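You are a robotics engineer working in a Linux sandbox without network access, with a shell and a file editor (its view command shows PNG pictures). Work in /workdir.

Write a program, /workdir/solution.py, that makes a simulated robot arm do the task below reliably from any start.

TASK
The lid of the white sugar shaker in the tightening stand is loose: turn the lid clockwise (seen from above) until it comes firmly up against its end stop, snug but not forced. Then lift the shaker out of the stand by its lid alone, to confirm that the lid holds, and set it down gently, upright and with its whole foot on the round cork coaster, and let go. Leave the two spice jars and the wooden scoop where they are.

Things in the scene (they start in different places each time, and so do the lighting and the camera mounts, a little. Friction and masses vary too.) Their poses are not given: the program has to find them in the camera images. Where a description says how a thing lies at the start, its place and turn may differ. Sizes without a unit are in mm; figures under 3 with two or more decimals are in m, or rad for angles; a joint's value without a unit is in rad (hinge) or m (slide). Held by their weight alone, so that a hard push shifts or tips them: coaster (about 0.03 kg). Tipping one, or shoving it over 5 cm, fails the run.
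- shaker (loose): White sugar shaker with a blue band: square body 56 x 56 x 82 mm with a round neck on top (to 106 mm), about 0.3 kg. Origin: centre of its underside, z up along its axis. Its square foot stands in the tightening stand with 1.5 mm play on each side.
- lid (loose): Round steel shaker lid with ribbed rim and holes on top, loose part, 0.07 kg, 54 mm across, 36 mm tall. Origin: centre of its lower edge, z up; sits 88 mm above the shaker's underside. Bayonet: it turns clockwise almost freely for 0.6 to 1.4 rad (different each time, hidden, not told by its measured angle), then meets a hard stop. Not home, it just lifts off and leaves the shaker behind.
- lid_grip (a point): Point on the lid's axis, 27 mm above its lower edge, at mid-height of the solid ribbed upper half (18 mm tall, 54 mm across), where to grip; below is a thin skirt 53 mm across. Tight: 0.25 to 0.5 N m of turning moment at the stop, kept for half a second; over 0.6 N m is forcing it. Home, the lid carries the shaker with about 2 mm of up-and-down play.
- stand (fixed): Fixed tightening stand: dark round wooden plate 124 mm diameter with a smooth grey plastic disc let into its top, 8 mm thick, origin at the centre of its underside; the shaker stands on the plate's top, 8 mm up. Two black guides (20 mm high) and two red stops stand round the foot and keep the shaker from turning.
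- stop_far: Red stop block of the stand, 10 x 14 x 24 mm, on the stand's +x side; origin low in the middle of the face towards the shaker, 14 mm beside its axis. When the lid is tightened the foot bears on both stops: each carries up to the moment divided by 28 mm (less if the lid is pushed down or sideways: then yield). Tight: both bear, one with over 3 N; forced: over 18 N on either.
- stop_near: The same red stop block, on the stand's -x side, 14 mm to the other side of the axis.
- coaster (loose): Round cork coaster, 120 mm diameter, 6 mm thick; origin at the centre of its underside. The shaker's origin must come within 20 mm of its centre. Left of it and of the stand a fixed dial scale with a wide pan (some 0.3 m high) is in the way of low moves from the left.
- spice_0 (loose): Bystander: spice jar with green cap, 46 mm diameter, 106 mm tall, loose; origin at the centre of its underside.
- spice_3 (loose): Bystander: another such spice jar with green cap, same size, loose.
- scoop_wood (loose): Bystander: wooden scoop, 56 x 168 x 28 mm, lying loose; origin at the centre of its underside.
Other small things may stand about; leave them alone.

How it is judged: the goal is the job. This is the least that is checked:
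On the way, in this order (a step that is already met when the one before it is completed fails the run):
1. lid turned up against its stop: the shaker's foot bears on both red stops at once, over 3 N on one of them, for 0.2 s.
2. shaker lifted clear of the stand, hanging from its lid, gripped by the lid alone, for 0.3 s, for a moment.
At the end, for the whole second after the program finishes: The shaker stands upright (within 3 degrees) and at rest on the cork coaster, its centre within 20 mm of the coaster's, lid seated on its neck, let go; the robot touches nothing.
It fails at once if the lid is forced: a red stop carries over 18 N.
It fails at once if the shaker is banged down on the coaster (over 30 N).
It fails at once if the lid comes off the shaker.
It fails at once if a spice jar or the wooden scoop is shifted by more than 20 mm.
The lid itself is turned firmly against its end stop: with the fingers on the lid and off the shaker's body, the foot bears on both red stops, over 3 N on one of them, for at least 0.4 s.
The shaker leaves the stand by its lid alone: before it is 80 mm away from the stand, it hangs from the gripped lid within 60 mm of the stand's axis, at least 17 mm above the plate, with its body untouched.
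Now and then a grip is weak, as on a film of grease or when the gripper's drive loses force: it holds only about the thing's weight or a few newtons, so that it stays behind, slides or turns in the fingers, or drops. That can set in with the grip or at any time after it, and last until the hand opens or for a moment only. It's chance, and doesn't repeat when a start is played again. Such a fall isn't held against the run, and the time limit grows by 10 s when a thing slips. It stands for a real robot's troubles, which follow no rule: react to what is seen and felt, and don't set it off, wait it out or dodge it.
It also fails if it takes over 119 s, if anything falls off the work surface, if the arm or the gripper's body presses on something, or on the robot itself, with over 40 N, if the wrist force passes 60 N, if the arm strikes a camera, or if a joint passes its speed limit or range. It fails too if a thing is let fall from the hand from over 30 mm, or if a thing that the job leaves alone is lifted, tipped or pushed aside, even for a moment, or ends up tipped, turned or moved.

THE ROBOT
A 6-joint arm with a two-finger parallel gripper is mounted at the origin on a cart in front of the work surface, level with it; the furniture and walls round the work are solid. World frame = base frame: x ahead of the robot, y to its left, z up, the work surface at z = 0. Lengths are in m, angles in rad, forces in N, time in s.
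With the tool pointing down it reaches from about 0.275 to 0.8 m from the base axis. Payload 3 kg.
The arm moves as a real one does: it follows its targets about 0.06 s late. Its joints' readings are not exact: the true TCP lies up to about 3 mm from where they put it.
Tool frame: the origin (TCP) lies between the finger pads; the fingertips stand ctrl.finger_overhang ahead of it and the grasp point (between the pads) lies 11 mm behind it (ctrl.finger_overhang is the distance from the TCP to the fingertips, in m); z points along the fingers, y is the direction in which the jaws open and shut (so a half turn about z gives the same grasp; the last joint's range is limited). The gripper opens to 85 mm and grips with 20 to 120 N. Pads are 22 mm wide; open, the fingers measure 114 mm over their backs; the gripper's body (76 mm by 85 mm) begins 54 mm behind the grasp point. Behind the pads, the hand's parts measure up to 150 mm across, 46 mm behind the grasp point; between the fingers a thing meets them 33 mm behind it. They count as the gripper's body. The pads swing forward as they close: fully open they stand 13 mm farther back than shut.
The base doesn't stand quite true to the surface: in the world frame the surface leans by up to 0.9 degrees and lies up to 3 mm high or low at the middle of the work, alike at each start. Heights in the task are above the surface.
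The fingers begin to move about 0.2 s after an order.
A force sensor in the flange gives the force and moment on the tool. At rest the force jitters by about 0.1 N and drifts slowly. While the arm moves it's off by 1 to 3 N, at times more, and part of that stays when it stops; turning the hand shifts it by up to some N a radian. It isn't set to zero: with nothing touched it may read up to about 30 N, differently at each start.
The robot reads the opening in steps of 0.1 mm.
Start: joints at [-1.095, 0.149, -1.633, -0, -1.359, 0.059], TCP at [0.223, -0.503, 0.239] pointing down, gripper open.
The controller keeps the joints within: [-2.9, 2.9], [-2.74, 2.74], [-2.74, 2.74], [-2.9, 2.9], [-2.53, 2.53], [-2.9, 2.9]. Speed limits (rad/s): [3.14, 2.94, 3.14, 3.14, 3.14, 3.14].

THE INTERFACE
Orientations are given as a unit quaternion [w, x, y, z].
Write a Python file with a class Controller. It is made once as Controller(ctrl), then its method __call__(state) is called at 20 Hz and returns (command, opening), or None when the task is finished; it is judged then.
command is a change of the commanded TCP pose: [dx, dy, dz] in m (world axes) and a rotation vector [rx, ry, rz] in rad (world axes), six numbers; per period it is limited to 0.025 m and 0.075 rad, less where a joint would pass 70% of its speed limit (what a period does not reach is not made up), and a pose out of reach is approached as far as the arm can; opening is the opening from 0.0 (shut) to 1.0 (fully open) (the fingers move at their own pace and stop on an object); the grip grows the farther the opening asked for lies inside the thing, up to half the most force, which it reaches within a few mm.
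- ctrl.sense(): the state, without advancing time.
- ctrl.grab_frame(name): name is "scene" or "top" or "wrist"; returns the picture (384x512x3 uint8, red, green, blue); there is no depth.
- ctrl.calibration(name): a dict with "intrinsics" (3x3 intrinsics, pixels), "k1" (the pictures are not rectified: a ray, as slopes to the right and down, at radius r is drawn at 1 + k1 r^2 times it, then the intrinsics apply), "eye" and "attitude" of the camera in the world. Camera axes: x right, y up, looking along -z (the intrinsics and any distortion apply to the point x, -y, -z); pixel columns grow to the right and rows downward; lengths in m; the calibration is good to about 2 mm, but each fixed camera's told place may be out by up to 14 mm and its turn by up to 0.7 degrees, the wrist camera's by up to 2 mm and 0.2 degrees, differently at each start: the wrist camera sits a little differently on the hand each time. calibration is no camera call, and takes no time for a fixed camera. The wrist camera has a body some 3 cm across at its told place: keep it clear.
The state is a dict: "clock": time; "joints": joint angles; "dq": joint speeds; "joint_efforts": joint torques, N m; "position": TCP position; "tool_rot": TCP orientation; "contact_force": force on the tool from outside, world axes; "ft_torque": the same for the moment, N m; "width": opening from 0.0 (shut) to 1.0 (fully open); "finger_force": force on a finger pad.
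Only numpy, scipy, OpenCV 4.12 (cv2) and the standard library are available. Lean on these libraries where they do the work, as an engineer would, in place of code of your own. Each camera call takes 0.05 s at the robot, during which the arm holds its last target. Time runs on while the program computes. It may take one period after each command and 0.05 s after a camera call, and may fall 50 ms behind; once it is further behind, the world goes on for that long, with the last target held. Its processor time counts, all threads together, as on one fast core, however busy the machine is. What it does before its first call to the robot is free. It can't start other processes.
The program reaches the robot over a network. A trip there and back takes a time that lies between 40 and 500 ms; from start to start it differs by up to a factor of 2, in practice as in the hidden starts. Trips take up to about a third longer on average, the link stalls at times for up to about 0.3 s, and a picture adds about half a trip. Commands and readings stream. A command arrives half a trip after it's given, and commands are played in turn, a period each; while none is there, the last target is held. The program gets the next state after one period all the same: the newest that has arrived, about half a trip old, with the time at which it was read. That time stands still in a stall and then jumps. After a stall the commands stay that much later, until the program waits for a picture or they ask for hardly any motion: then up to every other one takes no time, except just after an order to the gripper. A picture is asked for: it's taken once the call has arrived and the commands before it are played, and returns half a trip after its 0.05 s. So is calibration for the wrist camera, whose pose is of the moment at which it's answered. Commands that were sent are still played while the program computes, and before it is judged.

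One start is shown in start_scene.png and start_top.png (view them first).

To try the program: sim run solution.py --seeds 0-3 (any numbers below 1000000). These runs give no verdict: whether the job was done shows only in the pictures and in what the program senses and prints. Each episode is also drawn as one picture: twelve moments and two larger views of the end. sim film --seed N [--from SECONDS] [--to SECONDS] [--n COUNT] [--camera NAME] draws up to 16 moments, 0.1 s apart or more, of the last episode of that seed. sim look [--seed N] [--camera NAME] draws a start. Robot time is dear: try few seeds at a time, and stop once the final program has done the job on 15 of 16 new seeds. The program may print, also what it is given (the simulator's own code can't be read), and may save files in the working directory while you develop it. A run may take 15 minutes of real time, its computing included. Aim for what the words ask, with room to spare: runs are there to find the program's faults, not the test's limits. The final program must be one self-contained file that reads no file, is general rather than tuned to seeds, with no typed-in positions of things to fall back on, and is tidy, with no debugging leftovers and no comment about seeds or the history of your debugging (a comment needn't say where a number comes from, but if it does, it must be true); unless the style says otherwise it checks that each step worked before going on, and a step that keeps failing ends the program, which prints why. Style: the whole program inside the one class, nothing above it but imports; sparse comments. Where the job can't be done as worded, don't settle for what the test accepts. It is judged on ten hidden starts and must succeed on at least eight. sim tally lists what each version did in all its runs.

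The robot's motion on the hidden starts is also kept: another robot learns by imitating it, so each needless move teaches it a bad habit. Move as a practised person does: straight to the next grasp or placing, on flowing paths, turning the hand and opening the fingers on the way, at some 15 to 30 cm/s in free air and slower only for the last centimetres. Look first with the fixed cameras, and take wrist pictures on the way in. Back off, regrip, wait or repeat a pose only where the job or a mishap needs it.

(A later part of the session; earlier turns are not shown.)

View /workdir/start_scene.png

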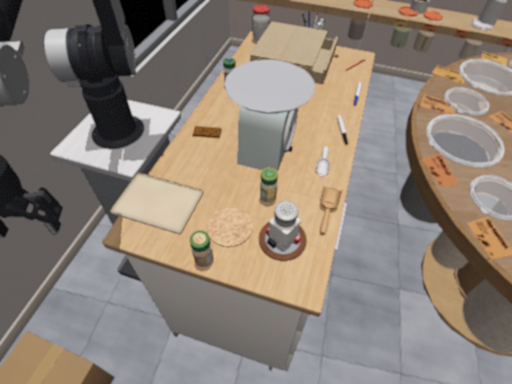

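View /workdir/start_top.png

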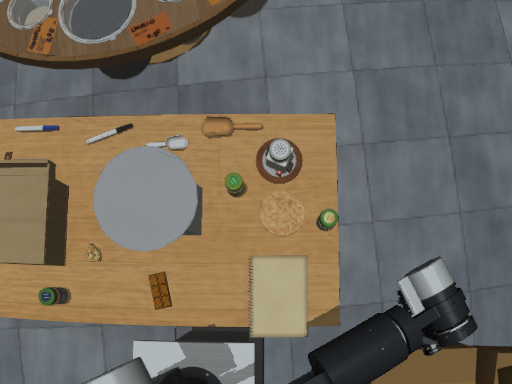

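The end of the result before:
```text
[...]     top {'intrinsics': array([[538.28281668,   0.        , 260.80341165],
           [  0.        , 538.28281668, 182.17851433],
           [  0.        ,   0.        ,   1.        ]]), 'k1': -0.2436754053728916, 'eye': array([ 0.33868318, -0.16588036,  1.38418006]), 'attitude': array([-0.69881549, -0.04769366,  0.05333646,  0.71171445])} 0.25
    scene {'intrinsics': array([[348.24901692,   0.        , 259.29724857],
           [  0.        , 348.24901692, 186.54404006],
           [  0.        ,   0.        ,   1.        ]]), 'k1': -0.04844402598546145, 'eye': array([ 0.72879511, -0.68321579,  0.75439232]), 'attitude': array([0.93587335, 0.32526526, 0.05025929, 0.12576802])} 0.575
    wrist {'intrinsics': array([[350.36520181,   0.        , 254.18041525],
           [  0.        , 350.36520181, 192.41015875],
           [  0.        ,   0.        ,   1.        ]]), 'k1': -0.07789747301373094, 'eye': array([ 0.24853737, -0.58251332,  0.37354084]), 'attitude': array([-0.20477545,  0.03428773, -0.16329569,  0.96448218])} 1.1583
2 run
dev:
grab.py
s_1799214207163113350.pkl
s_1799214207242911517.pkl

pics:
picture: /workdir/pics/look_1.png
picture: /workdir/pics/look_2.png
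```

```bash
cd /workdir; for s in 3 4 5 6 7 8 9 10 11 12 13; do sim look --seed $s --camera top; done;  for s in 3 4 5 6 7 8 9 10 11 12 13 2; do sim look --seed $s --camera scene; done; python3 -c "
import cv2,glob
for f in sorted(glob.glob('pics/*')): print(f,cv2.imread(f).shape)"; sim tally
```

View /workdir/pics/look_2.png

```text
picture: /workdir/pics/look_3.png
picture: /workdir/pics/look_4.png
picture: /workdir/pics/look_5.png
picture: /workdir/pics/look_6.png
picture: /workdir/pics/look_7.png
picture: /workdir/pics/look_8.png
picture: /workdir/pics/look_9.png
picture: /workdir/pics/look_10.png
picture: /workdir/pics/look_11.png
picture: /workdir/pics/look_12.png
picture: /workdir/pics/look_13.png
picture: /workdir/pics/look_14.png
picture: /workdir/pics/look_15.png
picture: /workdir/pics/look_16.png
picture: /workdir/pics/look_17.png
picture: /workdir/pics/look_18.png
picture: /workdir/pics/look_19.png
picture: /workdir/pics/look_20.png
picture: /workdir/pics/look_21.png
picture: /workdir/pics/look_22.png
picture: /workdir/pics/look_23.png
picture: /workdir/pics/look_24.png
picture: /workdir/pics/look_25.png
pics/look_1.png (384, 512, 3)
pics/look_10.png (384, 512, 3)
pics/look_11.png (384, 512, 3)
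pics/look_12.png (384, 512, 3)
pics/look_13.png (384, 512, 3)
pics/look_14.png (384, 512, 3)
pics/look_15.png (384, 512, 3)
pics/look_16.png (384, 512, 3)
pics/look_17.png (384, 512, 3)
pics/look_18.png (384, 512, 3)
pics/look_19.png (384, 512, 3)
pics/look_2.png (384, 512, 3)
pics/look_20.png (384, 512, 3)
pics/look_21.png (384, 512, 3)
pics/look_22.png (384, 512, 3)
pics/look_23.png (384, 512, 3)
pics/look_24.png (384, 512, 3)
pics/look_25.png (384, 512, 3)
pics/look_3.png (384, 512, 3)
pics/look_4.png (384, 512, 3)
pics/look_5.png (384, 512, 3)
pics/look_6.png (384, 512, 3)
pics/look_7.png (384, 512, 3)
pics/look_8.png (384, 512, 3)
pics/look_9.png (384, 512, 3)
version 1, dev/grab.py: 2 runs, on seeds 0-1; peak wrist force 0 N, highest fall 0 mm, largest shift of a thing to be left alone 0 mm
The program as it stands hasn't run.
```

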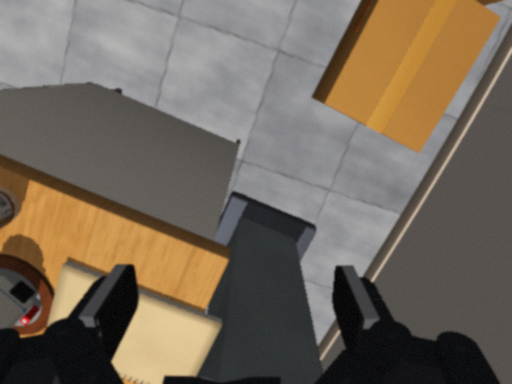

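```bash
cd /workdir; python3 -c "
import cv2,numpy as np
T=[cv2.imread('pics/look_%d.png'%i) for i in list(range(3,14))+[1]]
S=[cv2.imread('pics/look_%d.png'%i) for i in range(14,26)]
def g(L,c): return np.vstack([np.hstack(L[i:i+c]) for i in range(0,len(L),c)])
cv2.imwrite('dev/T.png',g([cv2.resize(t[70:350,130:410],None,fx=1.7,fy=1.7,interpolation=cv2.INTER_CUBIC) for t in T],4))
cv2.imwrite('dev/S.png',g([cv2.resize(t[60:340,100:380],None,fx=1.7,fy=1.7,interpolation=cv2.INTER_CUBIC) for t in S],4))
"
```

View /workdir/dev/T.png

View /workdir/dev/S.png

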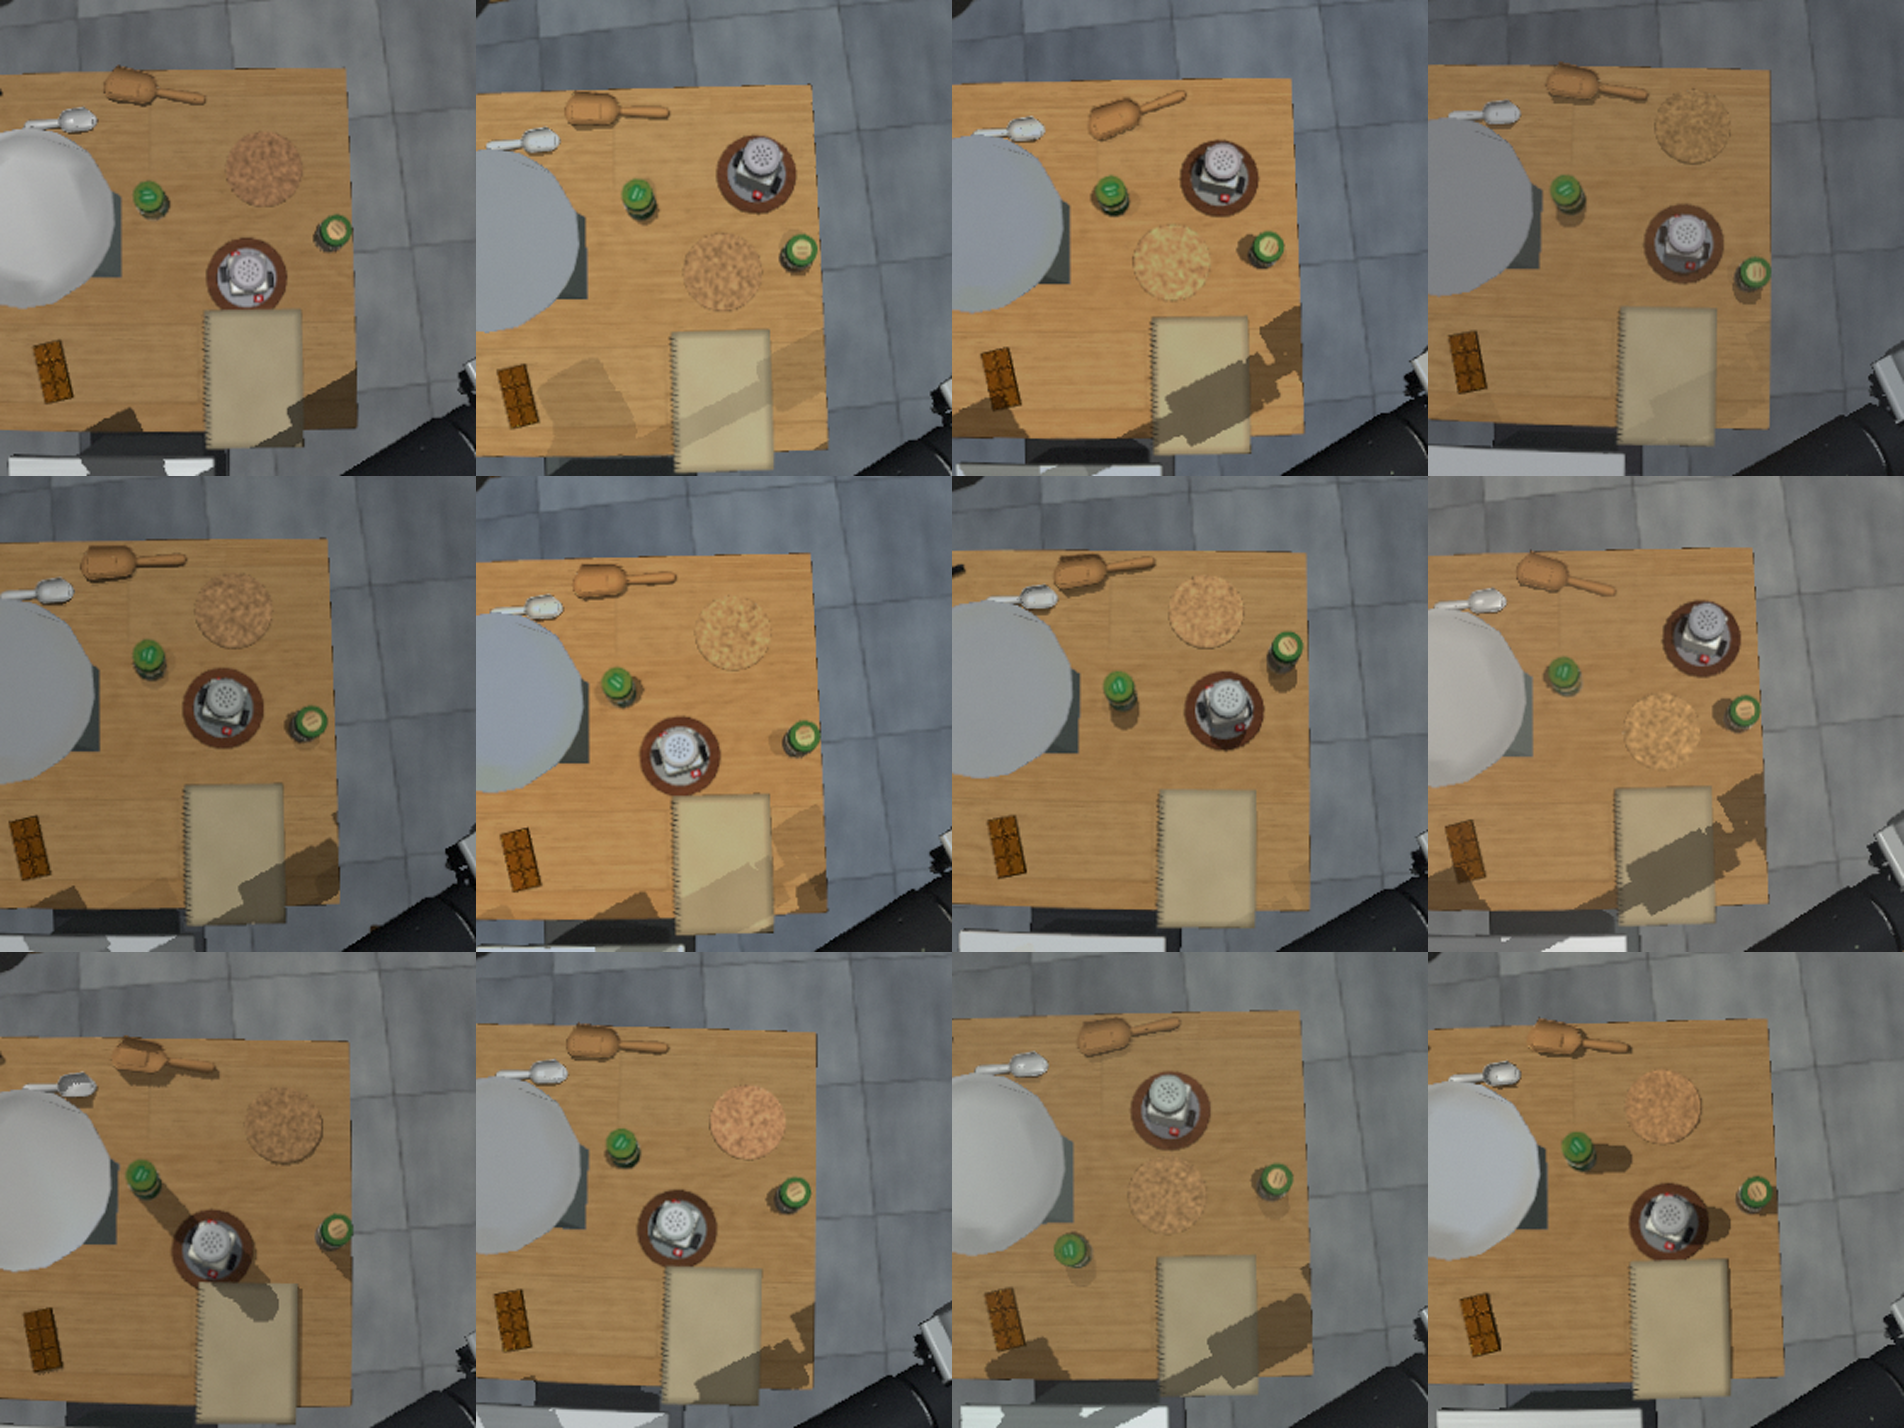

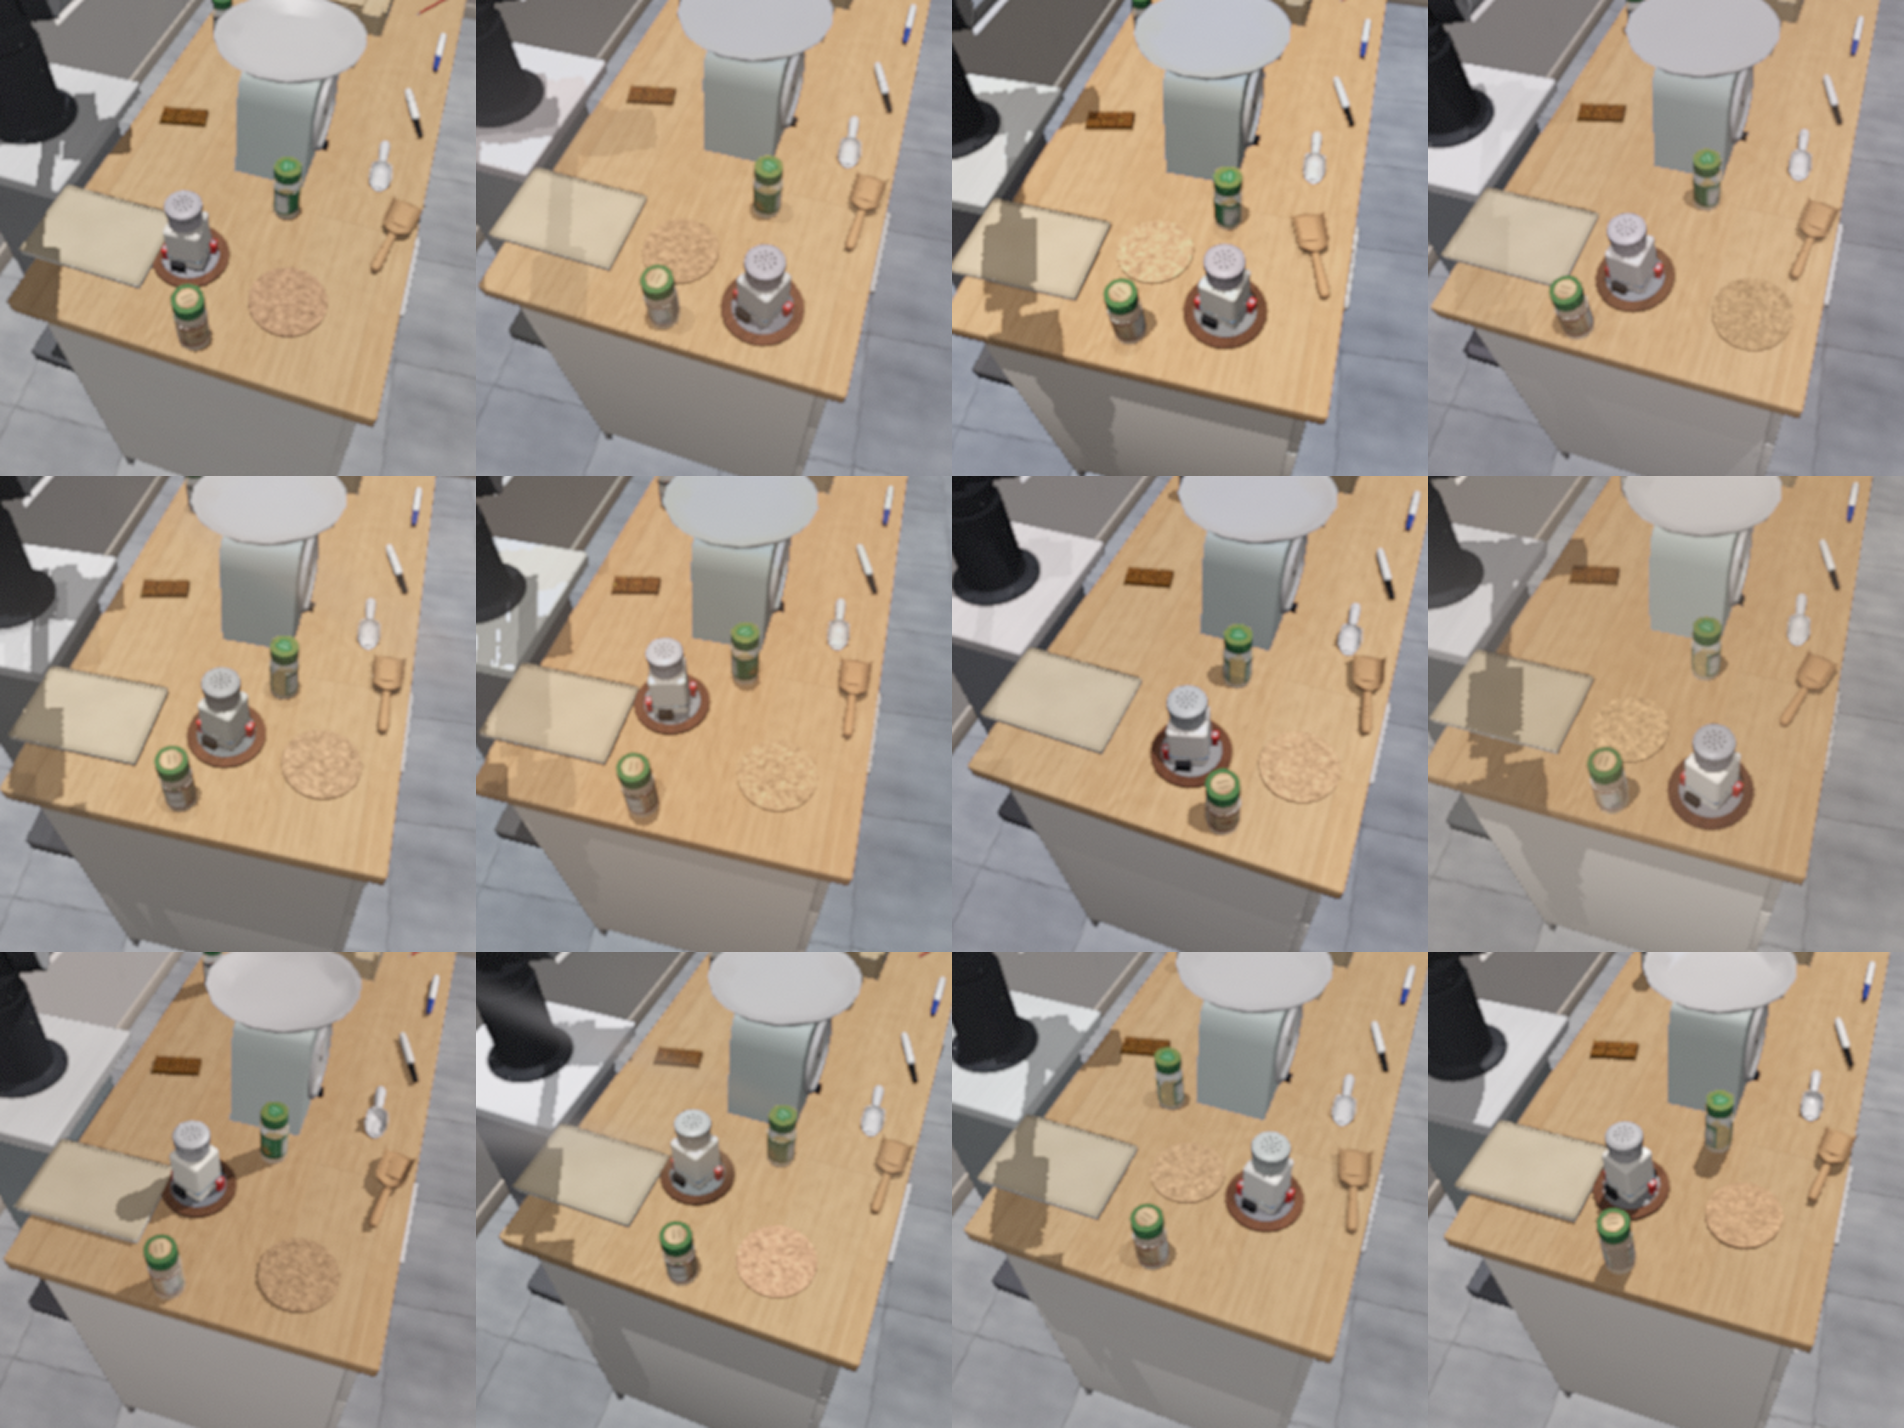

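```bash
cd /workdir; for s in $(seq 14 41); do sim look --seed $s --camera top >/dev/null; done; ls pics | wc -l
cat > dev/top.py <<'E'
import numpy as np, cv2, pickle, glob, time
from scipy.spatial.transform import Rotation as Rot
D=[pickle.load(open(f,'rb')) for f in sorted(glob.glob('dev/s_*'))]
def project(cal,P):
    q=(P-cal['eye'])@Rot.from_quat(cal['attitude'],scalar_first=True).as_matrix()
    s=np.stack([q[...,0],-q[...,1]],-1)/-q[...,2:]
    s=s*(1+cal['k1']*(s*s).sum(-1,keepdims=True))
    K=cal['intrinsics']; return s*[K[0,0],K[1,1]]+K[:2,2]
step=0.002
xs=np.arange(0.2,0.85,step); ys=np.arange(-0.55,0.45,step)
G=np.stack(np.meshgrid(xs,ys,[0.007],indexing='ij'),-1)[:,:,0]
def ring(a,b):
    n=int(b/step)+1; r=np.hypot(*np.mgrid[-n:n+1,-n:n+1])*step
    k=((r>=a)&(r<=b)).astype(np.float32); return k/k.sum()
def det(img,cal):
    m=project(cal,G).astype(np.float32)
    o=cv2.remap(img,m,None,cv2.INTER_CUBIC).astype(np.float32)+1
    R,Gc,B=cv2.split(o)
    warm=(R>1.25*B)&(R>1.05*Gc)&(Gc>B)
    wood=np.median(o[warm],axis=0)
    brown=((R>1.35*Gc)&(Gc<0.55*wood[1])).astype(np.float32)
    f=lambda a,k: cv2.filter2D(a,-1,k)
    s=f(brown,ring(.050,.060))-f(brown,ring(.066,.076))-f(brown,ring(0,.04))
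    L=np.log(Gc)
    gx=cv2.Sobel(L,-1,1,0)/8; gy=cv2.Sobel(L,-1,0,1)/8
    b=lambda a: cv2.GaussianBlur(a,(0,0),1.5)
    a,c,d=b(gx*gx),b(gy*gy),b(gx*gy)
    lo=np.sqrt(np.maximum((a+c)/2-np.hypot((a-c)/2,d),0))
    ok=cv2.erode((warm&(Gc>.5*wood[1])).astype(np.uint8),np.ones((5,5)))
    t=np.minimum(lo/0.012,1)*ok
    s2=f(t,ring(0,.058))-f(t,ring(.064,.076))
    out=[]
    for S in (s,s2):
        i=np.unravel_index(S.argmax(),S.shape); S2=S.copy(); cv2.circle(S2,(int(i[1]),int(i[0])),35,0,-1)
        out.append((G[i][:2].round(3),round(float(S[i]),2),round(float(S2.max()),2),i))
    return out,o,t,brown
if __name__=='__main__':
    ims=[(d['top'],d['top_cal']) for d in D]+[(cv2.imread('pics/look_%d.png'%i)[...,::-1].copy(),D[0]['top_cal']) for i in [1]+list(range(3,14))+list(range(26,54))]
    V=[];W=[]
    for im,cal in ims:
        t0=time.process_time();out,o,t,br=det(im,cal); print([x[:3] for x in out],round(np.linalg.norm(out[0][0]-out[1][0]),3),round(time.process_time()-t0,3))
        v=np.clip(o,0,255).astype(np.uint8)[...,::-1].copy(); w=np.dstack([t*255,t*255,np.maximum(t,br)*255]).astype(np.uint8)
        for x in out: cv2.circle(v,(int(x[3][1]),int(x[3][0])),33,(255,0,0),1)
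        V.append(v[30:280,20:270]);W.append(w[30:280,20:270])
    g=lambda L,c:np.vstack([np.hstack(L[i:i+c]) for i in range(0,len(L),c)])
    cv2.imwrite('dev/V.png',g(V,7));cv2.imwrite('dev/W.png',g(W,7))
E
python3 dev/top.py
```

View /workdir/dev/V.png

View /workdir/dev/W.png

```text
53
[(array([ 0.482, -0.21 ]), 0.98, 0.08), (array([ 0.642, -0.232]), 0.37, 0.32)] 0.162 0.064
[(array([ 0.608, -0.194]), 0.84, 0.1), (array([ 0.448, -0.11 ]), 0.37, 0.34)] 0.181 0.055
[(array([ 0.46, -0.2 ]), 0.94, 0.08), (array([ 0.638, -0.192]), 0.36, 0.28)] 0.178 0.055
[(array([ 0.45 , -0.208]), 0.78, 0.09), (array([ 0.618, -0.238]), 0.37, 0.29)] 0.171 0.054
[(array([ 0.61 , -0.262]), 0.82, 0.1), (array([ 0.458, -0.208]), 0.36, 0.3)] 0.161 0.055
[(array([ 0.604, -0.24 ]), 0.82, 0.1), (array([ 0.472, -0.164]), 0.39, 0.37)] 0.152 0.055
[(array([ 0.502, -0.222]), 0.79, 0.09), (array([ 0.684, -0.238]), 0.38, 0.33)] 0.183 0.051
[(array([ 0.52 , -0.172]), 0.98, 0.08), (array([ 0.284, -0.288]), 0.38, 0.32)] 0.263 0.051
[(array([ 0.446, -0.144]), 0.96, 0.08), (array([ 0.638, -0.226]), 0.42, 0.37)] 0.209 0.054
[(array([ 0.516, -0.248]), 0.94, 0.1), (array([ 0.668, -0.224]), 0.41, 0.31)] 0.154 0.053
[(array([ 0.63 , -0.252]), 0.79, 0.1), (array([ 0.484, -0.186]), 0.45, 0.39)] 0.16 0.051
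[(array([ 0.42 , -0.156]), 0.83, 0.1), (array([0.2  , 0.346]), 0.4, 0.36)] 0.548 0.053
[(array([ 0.45 , -0.138]), 0.89, 0.08), (array([ 0.268, -0.296]), 0.46, 0.44)] 0.241 0.052
[(array([ 0.634, -0.166]), 0.72, 0.09), (array([ 0.294, -0.326]), 0.41, 0.39)] 0.376 0.052
[(array([ 0.46 , -0.192]), 0.98, 0.09), (array([ 0.616, -0.218]), 0.37, 0.33)] 0.158 0.052
[(array([ 0.5 , -0.18]), 0.95, 0.08), (array([ 0.66 , -0.284]), 0.37, 0.36)] 0.191 0.05
[(array([ 0.642, -0.258]), 0.78, 0.1), (array([ 0.474, -0.162]), 0.4, 0.29)] 0.193 0.051
[(array([ 0.512, -0.186]), 0.94, 0.07), (array([ 0.738, -0.02 ]), 0.4, 0.33)] 0.28 0.052
[(array([ 0.458, -0.178]), 0.93, 0.08), (array([ 0.2 , -0.24]), 0.41, 0.4)] 0.265 0.053
[(array([ 0.454, -0.15 ]), 0.91, 0.08), (array([ 0.614, -0.186]), 0.41, 0.4)] 0.164 0.051
[(array([ 0.454, -0.17 ]), 0.92, 0.09), (array([ 0.628, -0.27 ]), 0.36, 0.3)] 0.201 0.05
[(array([ 0.472, -0.186]), 0.89, 0.08), (array([ 0.626, -0.172]), 0.39, 0.31)] 0.155 0.05
[(array([ 0.438, -0.204]), 0.95, 0.08), (array([ 0.606, -0.164]), 0.43, 0.28)] 0.173 0.055
[(array([ 0.51 , -0.156]), 0.94, 0.09), (array([0.736, 0.004]), 0.38, 0.36)] 0.277 0.054
[(array([ 0.644, -0.224]), 0.84, 0.12), (array([ 0.46 , -0.198]), 0.38, 0.33)] 0.186 0.055
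[(array([ 0.452, -0.2  ]), 0.81, 0.1), (array([ 0.736, -0.006]), 0.47, 0.38)] 0.344 0.054
[(array([ 0.65 , -0.212]), 0.77, 0.09), (array([ 0.472, -0.198]), 0.43, 0.4)] 0.179 0.056
[(array([ 0.5  , -0.198]), 0.93, 0.08), (array([ 0.266, -0.272]), 0.41, 0.38)] 0.245 0.055
[(array([ 0.53 , -0.114]), 0.94, 0.08), (array([ 0.658, -0.202]), 0.35, 0.32)] 0.155 0.053
[(array([ 0.474, -0.164]), 0.95, 0.08), (array([0.2  , 0.038]), 0.47, 0.39)] 0.34 0.054
[(array([ 0.46, -0.19]), 0.89, 0.09), (array([ 0.266, -0.306]), 0.38, 0.36)] 0.226 0.053
[(array([ 0.652, -0.242]), 0.76, 0.1), (array([ 0.498, -0.176]), 0.38, 0.29)] 0.168 0.052
[(array([ 0.442, -0.164]), 0.86, 0.09), (array([ 0.27 , -0.308]), 0.48, 0.4)] 0.224 0.052
[(array([ 0.434, -0.19 ]), 0.96, 0.08), (array([ 0.254, -0.338]), 0.37, 0.36)] 0.233 0.052
[(array([ 0.652, -0.21 ]), 0.82, 0.09), (array([ 0.282, -0.324]), 0.43, 0.4)] 0.387 0.051
[(array([ 0.45, -0.18]), 0.91, 0.08), (array([ 0.604, -0.294]), 0.38, 0.33)] 0.192 0.053
[(array([ 0.436, -0.18 ]), 0.87, 0.07), (array([ 0.628, -0.184]), 0.37, 0.3)] 0.192 0.053
[(array([ 0.616, -0.202]), 0.86, 0.1), (array([ 0.708, -0.032]), 0.38, 0.36)] 0.193 0.054
[(array([ 0.45 , -0.158]), 0.97, 0.08), (array([ 0.706, -0.03 ]), 0.37, 0.36)] 0.286 0.053
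[(array([ 0.65 , -0.166]), 0.83, 0.11), (array([ 0.482, -0.162]), 0.37, 0.35)] 0.168 0.057
[(array([ 0.488, -0.226]), 0.9, 0.09), (array([ 0.65, -0.23]), 0.39, 0.34)] 0.162 0.054
[(array([ 0.64 , -0.228]), 0.74, 0.1), (array([ 0.708, -0.004]), 0.39, 0.36)] 0.234 0.055
```

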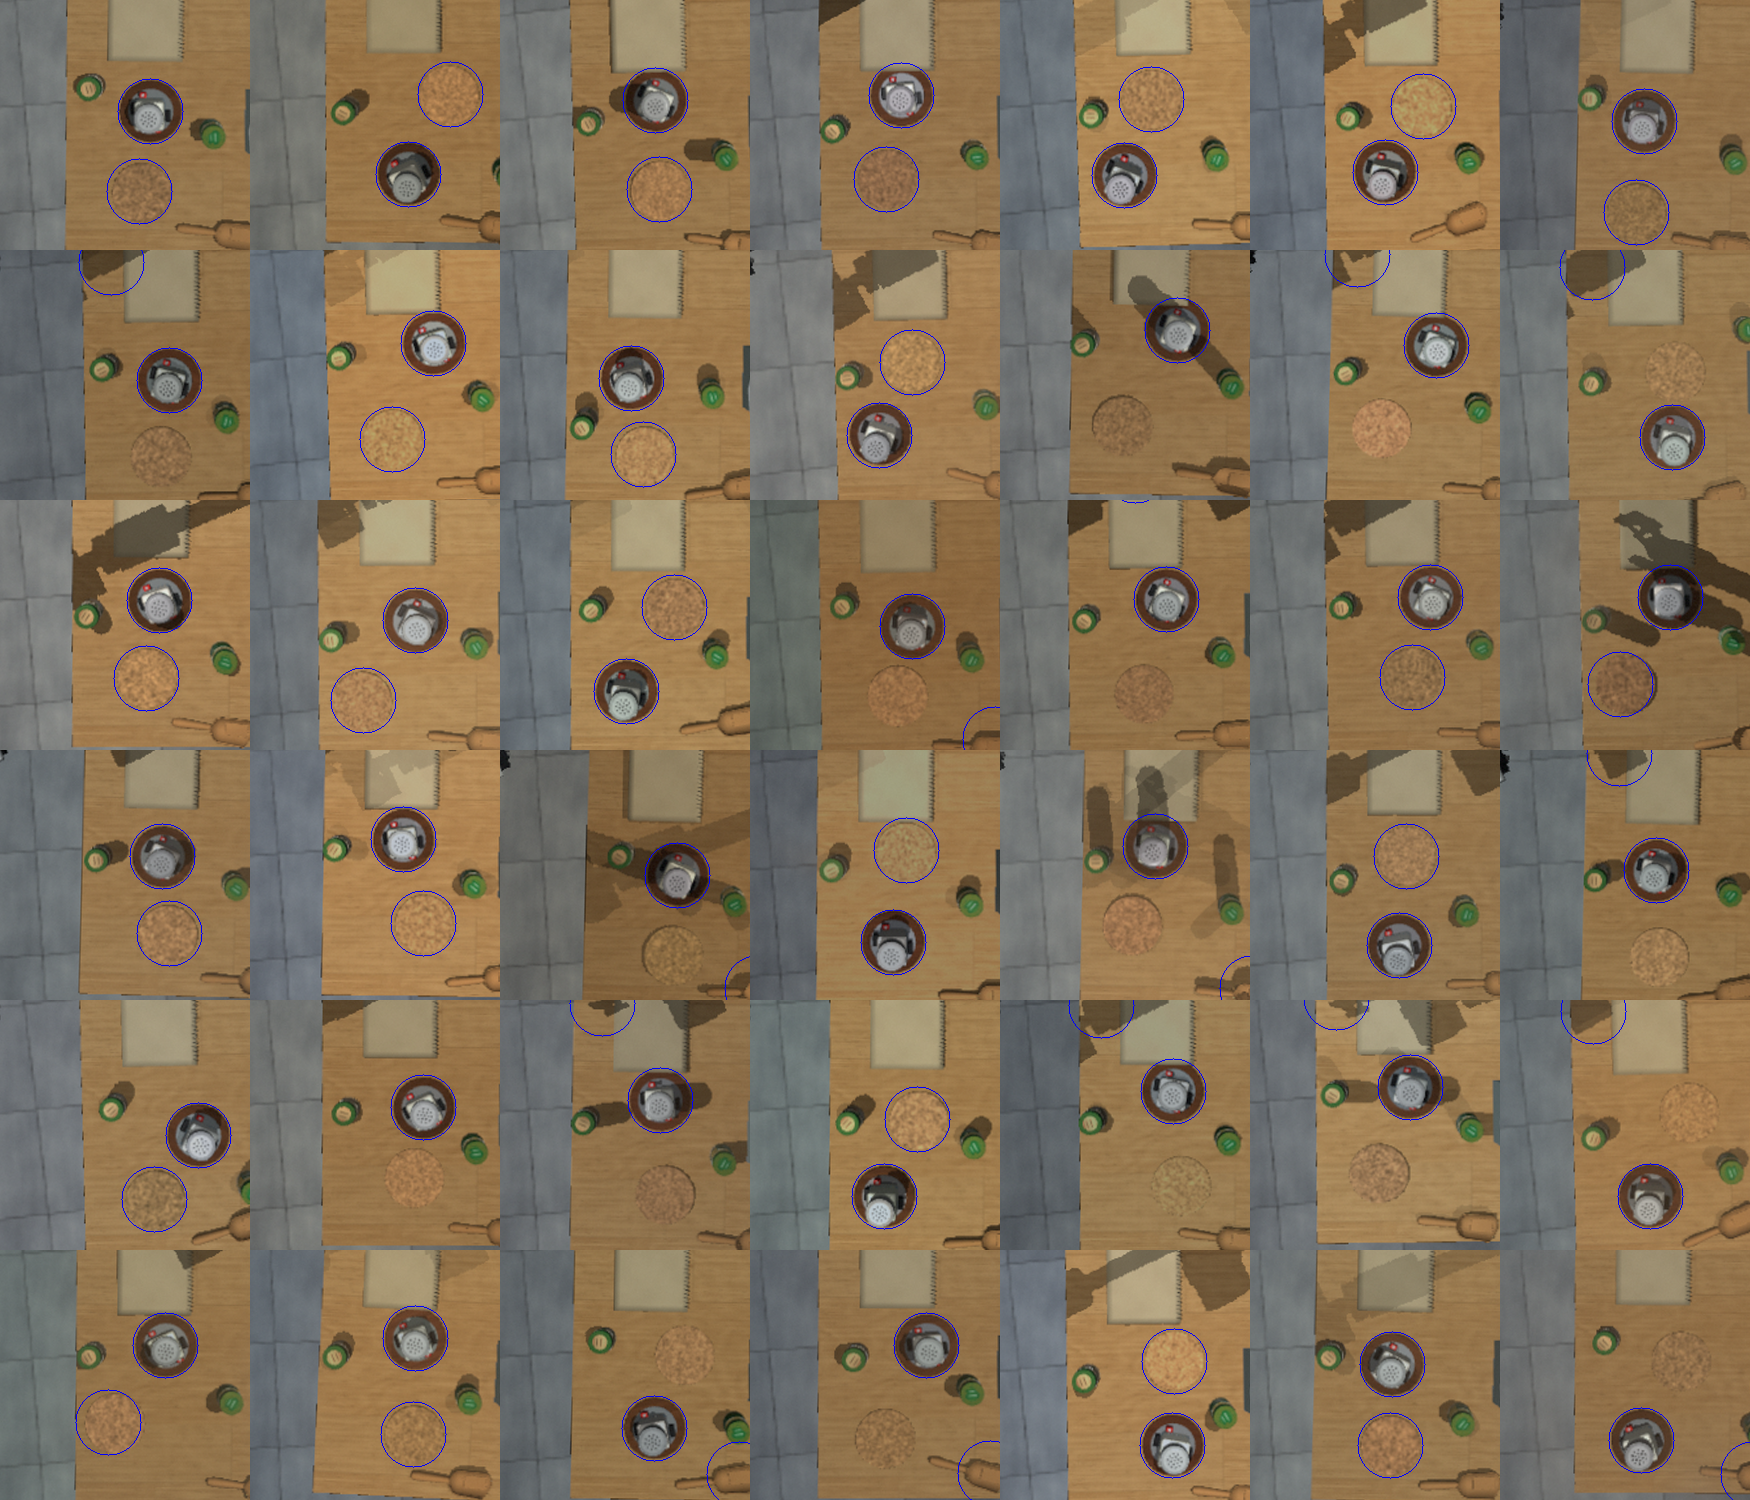

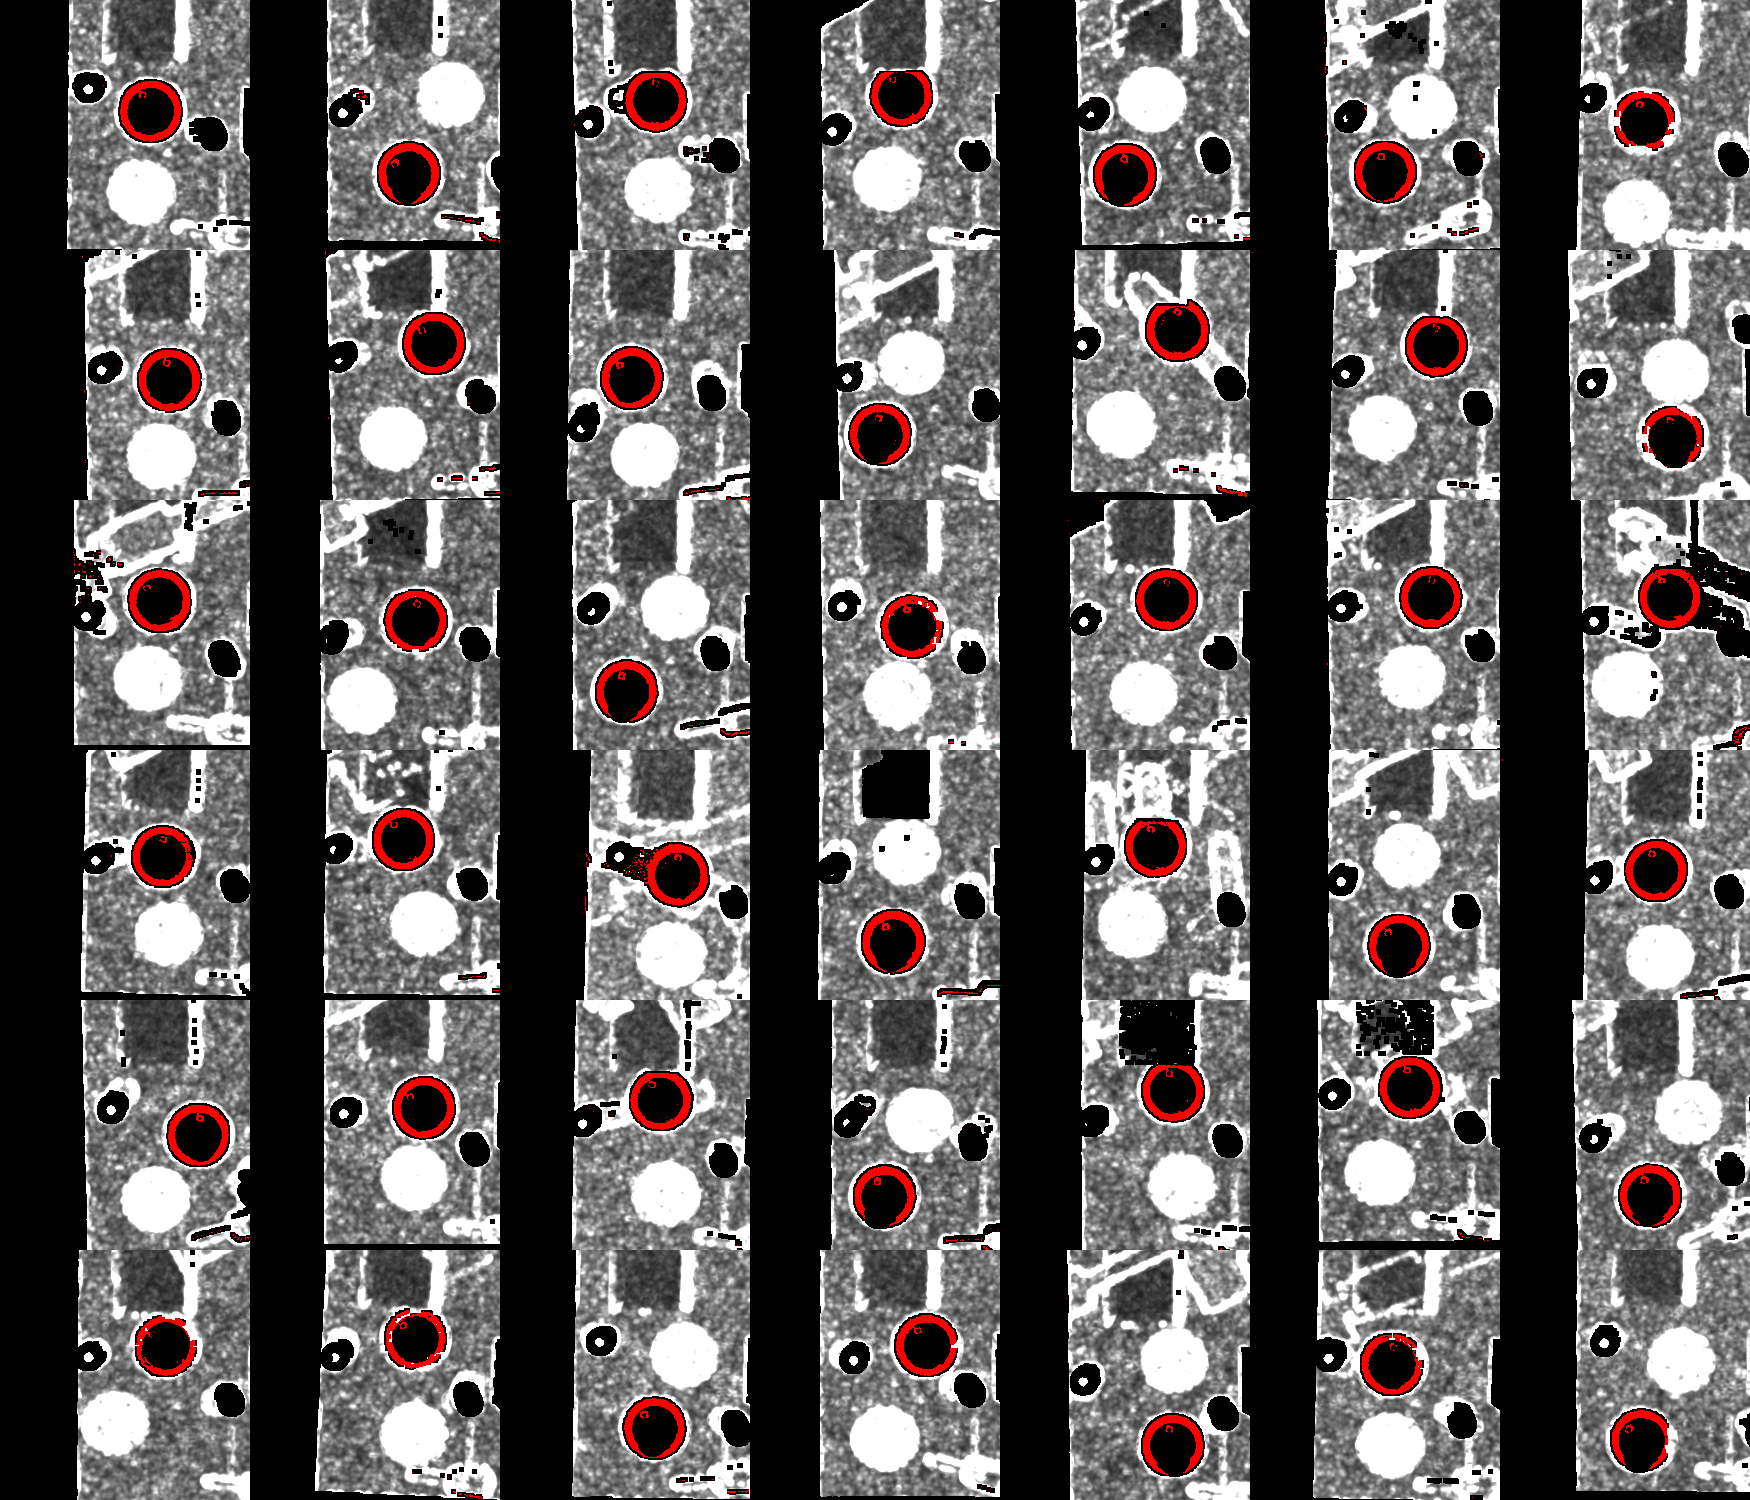

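```bash
cd /workdir; python3 - <<'E'
s=open('dev/top.py').read()
s=s.replace("t=np.minimum(lo/0.012,1)*ok","ok=(R>1.2*B)&(R>0.95*Gc); base=np.median(lo[warm]); t=(np.clip((lo/base-1.3)/1.2,0,1)*ok).astype(np.float32)")
s=s.replace("s2=f(t,ring(0,.058))-f(t,ring(.064,.076))","s2=f(t,ring(0,.060))-0.5*f(t,ring(.066,.076))")
s=s.replace("Gc<0.55*wood[1]","Gc<0.65*wood[1]")
open('dev/top.py','w').write(s)
E
python3 dev/top.py
cat > dev/probe.py <<'E'
import numpy as np, cv2, pickle, time
from scipy.spatial.transform import Rotation as Rot
class Controller:
    def __init__(s, ctrl):
        s.c=ctrl; s.g=s.run(); s.log=[]; s.pics=[]; s.op=1.0
    def __call__(s, st):
        s.st=st
        try: r=next(s.g)
        except StopIteration:
            pickle.dump((s.log,s.pics),open('/workdir/dev/p_%d.pkl'%time.time_ns(),'wb')); return None
        s.log.append(dict(st,p=s.p.copy(),op=s.op)); return r,s.op
    def go(s,p,T,dyaw=0):
        p0=s.p.copy(); n=int(T*20); last=0
        for i in range(1,n+1):
            u=i/n; u=u**3*(10-15*u+6*u*u); d=(np.array(p)-p0)*(u-last); s.p=s.p+d
            yield np.r_[d,0,0,dyaw*(u-last)]; last=u
    def pic(s):
        im=s.c.grab_frame('wrist'); a=s.c.sense(); cal=s.c.calibration('wrist'); s.pics.append((im,cal,a,s.c.sense()))
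    def run(s):
        s.p=s.st['position'].copy()
        s.pic()
        x,y=0.482,-0.21
        yield from s.go([x,y,0.24],2.5); s.pic()
        yield from s.go([x,y,0.20],1); s.pic()
        yield from s.go([x,y,0.17],1); s.pic()
        yield from s.go([x,y,0.17],2,0.8); s.pic()
        yield from s.go([x,y,0.17],3,-1.8); s.pic()
        yield from s.go([x,y,0.17],1)
        s.op=54/85
        yield from s.go([x,y,0.17],1.5); s.pic()
E
sim run dev/probe.py --seeds 0
```

```text
[(array([ 0.482, -0.21 ]), 0.98, 0.08), (array([ 0.644, -0.23 ]), 0.95, 0.64)] 0.163 0.064
[(array([ 0.608, -0.194]), 0.85, 0.11), (array([ 0.448, -0.11 ]), 0.93, 0.62)] 0.181 0.059
[(array([ 0.46, -0.2 ]), 0.94, 0.09), (array([ 0.638, -0.194]), 0.91, 0.63)] 0.178 0.053
[(array([ 0.45 , -0.208]), 0.82, 0.09), (array([ 0.616, -0.236]), 0.93, 0.62)] 0.168 0.058
[(array([ 0.612, -0.262]), 0.83, 0.1), (array([ 0.458, -0.208]), 0.94, 0.65)] 0.163 0.055
[(array([ 0.604, -0.24 ]), 0.85, 0.13), (array([ 0.472, -0.166]), 0.95, 0.63)] 0.151 0.055
[(array([ 0.502, -0.222]), 0.96, 0.08), (array([ 0.684, -0.238]), 0.91, 0.62)] 0.183 0.053
[(array([ 0.52 , -0.172]), 0.97, 0.09), (array([ 0.672, -0.188]), 0.92, 0.63)] 0.153 0.058
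[(array([ 0.446, -0.142]), 0.98, 0.09), (array([ 0.636, -0.226]), 0.97, 0.63)] 0.208 0.054
[(array([ 0.516, -0.248]), 0.96, 0.14), (array([ 0.67 , -0.222]), 0.95, 0.62)] 0.156 0.055
[(array([ 0.63 , -0.252]), 0.81, 0.1), (array([ 0.484, -0.188]), 0.95, 0.6)] 0.159 0.053
[(array([ 0.42 , -0.154]), 0.84, 0.14), (array([ 0.608, -0.268]), 0.9, 0.65)] 0.22 0.057
[(array([ 0.45 , -0.138]), 0.92, 0.09), (array([ 0.616, -0.248]), 0.95, 0.62)] 0.199 0.059
[(array([ 0.636, -0.166]), 0.87, 0.09), (array([ 0.5 , -0.16]), 0.89, 0.58)] 0.136 0.059
[(array([ 0.46, -0.19]), 0.98, 0.09), (array([ 0.616, -0.216]), 0.92, 0.68)] 0.158 0.055
[(array([ 0.502, -0.18 ]), 0.98, 0.08), (array([ 0.66 , -0.286]), 0.92, 0.63)] 0.19 0.054
[(array([ 0.642, -0.258]), 0.81, 0.1), (array([ 0.476, -0.162]), 0.94, 0.62)] 0.192 0.055
[(array([ 0.514, -0.186]), 0.97, 0.09), (array([ 0.65 , -0.216]), 0.85, 0.61)] 0.139 0.055
[(array([ 0.458, -0.178]), 0.97, 0.09), (array([ 0.646, -0.224]), 0.92, 0.6)] 0.194 0.054
[(array([ 0.454, -0.15 ]), 0.96, 0.09), (array([ 0.612, -0.186]), 0.96, 0.59)] 0.162 0.055
[(array([ 0.454, -0.172]), 0.93, 0.1), (array([ 0.628, -0.256]), 0.87, 0.64)] 0.193 0.057
[(array([ 0.472, -0.186]), 0.91, 0.09), (array([ 0.626, -0.174]), 0.94, 0.6)] 0.154 0.057
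[(array([ 0.438, -0.204]), 0.96, 0.09), (array([ 0.606, -0.162]), 0.96, 0.62)] 0.173 0.056
[(array([ 0.51 , -0.156]), 0.94, 0.09), (array([ 0.668, -0.166]), 0.85, 0.67)] 0.158 0.057
[(array([ 0.646, -0.226]), 0.85, 0.12), (array([ 0.464, -0.198]), 0.92, 0.66)] 0.184 0.058
[(array([ 0.454, -0.2  ]), 0.84, 0.09), (array([ 0.606, -0.248]), 0.85, 0.6)] 0.159 0.057
[(array([ 0.65 , -0.212]), 0.77, 0.09), (array([ 0.47 , -0.198]), 0.92, 0.58)] 0.181 0.056
[(array([ 0.5  , -0.198]), 0.95, 0.1), (array([ 0.672, -0.19 ]), 0.94, 0.61)] 0.172 0.058
[(array([ 0.53 , -0.114]), 0.95, 0.09), (array([ 0.658, -0.2  ]), 0.93, 0.64)] 0.154 0.057
[(array([ 0.474, -0.162]), 0.97, 0.08), (array([ 0.616, -0.182]), 0.95, 0.6)] 0.143 0.058
[(array([ 0.46, -0.19]), 0.92, 0.09), (array([ 0.646, -0.178]), 0.9, 0.61)] 0.186 0.059
[(array([ 0.652, -0.242]), 0.78, 0.12), (array([ 0.498, -0.172]), 0.92, 0.63)] 0.169 0.056
[(array([ 0.442, -0.164]), 0.89, 0.09), (array([ 0.63 , -0.148]), 0.92, 0.6)] 0.189 0.059
[(array([ 0.434, -0.192]), 0.97, 0.08), (array([ 0.604, -0.252]), 0.91, 0.62)] 0.18 0.059
[(array([ 0.652, -0.21 ]), 0.84, 0.1), (array([ 0.484, -0.134]), 0.9, 0.61)] 0.184 0.057
[(array([ 0.452, -0.18 ]), 0.94, 0.09), (array([ 0.604, -0.28 ]), 0.89, 0.62)] 0.182 0.055
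[(array([ 0.438, -0.18 ]), 0.95, 0.11), (array([ 0.626, -0.182]), 0.9, 0.62)] 0.188 0.055
[(array([ 0.616, -0.202]), 0.88, 0.1), (array([ 0.47 , -0.142]), 0.92, 0.63)] 0.158 0.051
[(array([ 0.45 , -0.158]), 0.98, 0.08), (array([ 0.636, -0.24 ]), 0.93, 0.63)] 0.203 0.051
[(array([ 0.65 , -0.166]), 0.84, 0.1), (array([ 0.482, -0.162]), 0.9, 0.62)] 0.168 0.053
[(array([ 0.488, -0.226]), 0.98, 0.08), (array([ 0.65, -0.23]), 0.93, 0.61)] 0.162 0.055
[(array([ 0.64 , -0.228]), 0.79, 0.1), (array([ 0.48, -0.15]), 0.92, 0.63)] 0.178 0.056
seed 0: ran (16.87 s)
  peaks (forces smoothed over 0.04 s; joint_speed as a share of its limit): {'wrist_N': 0.54, 'joint_speed': 0.35}
seed 0 drawn, picture: /workdir/pics/film_3_0.png
1 run
```

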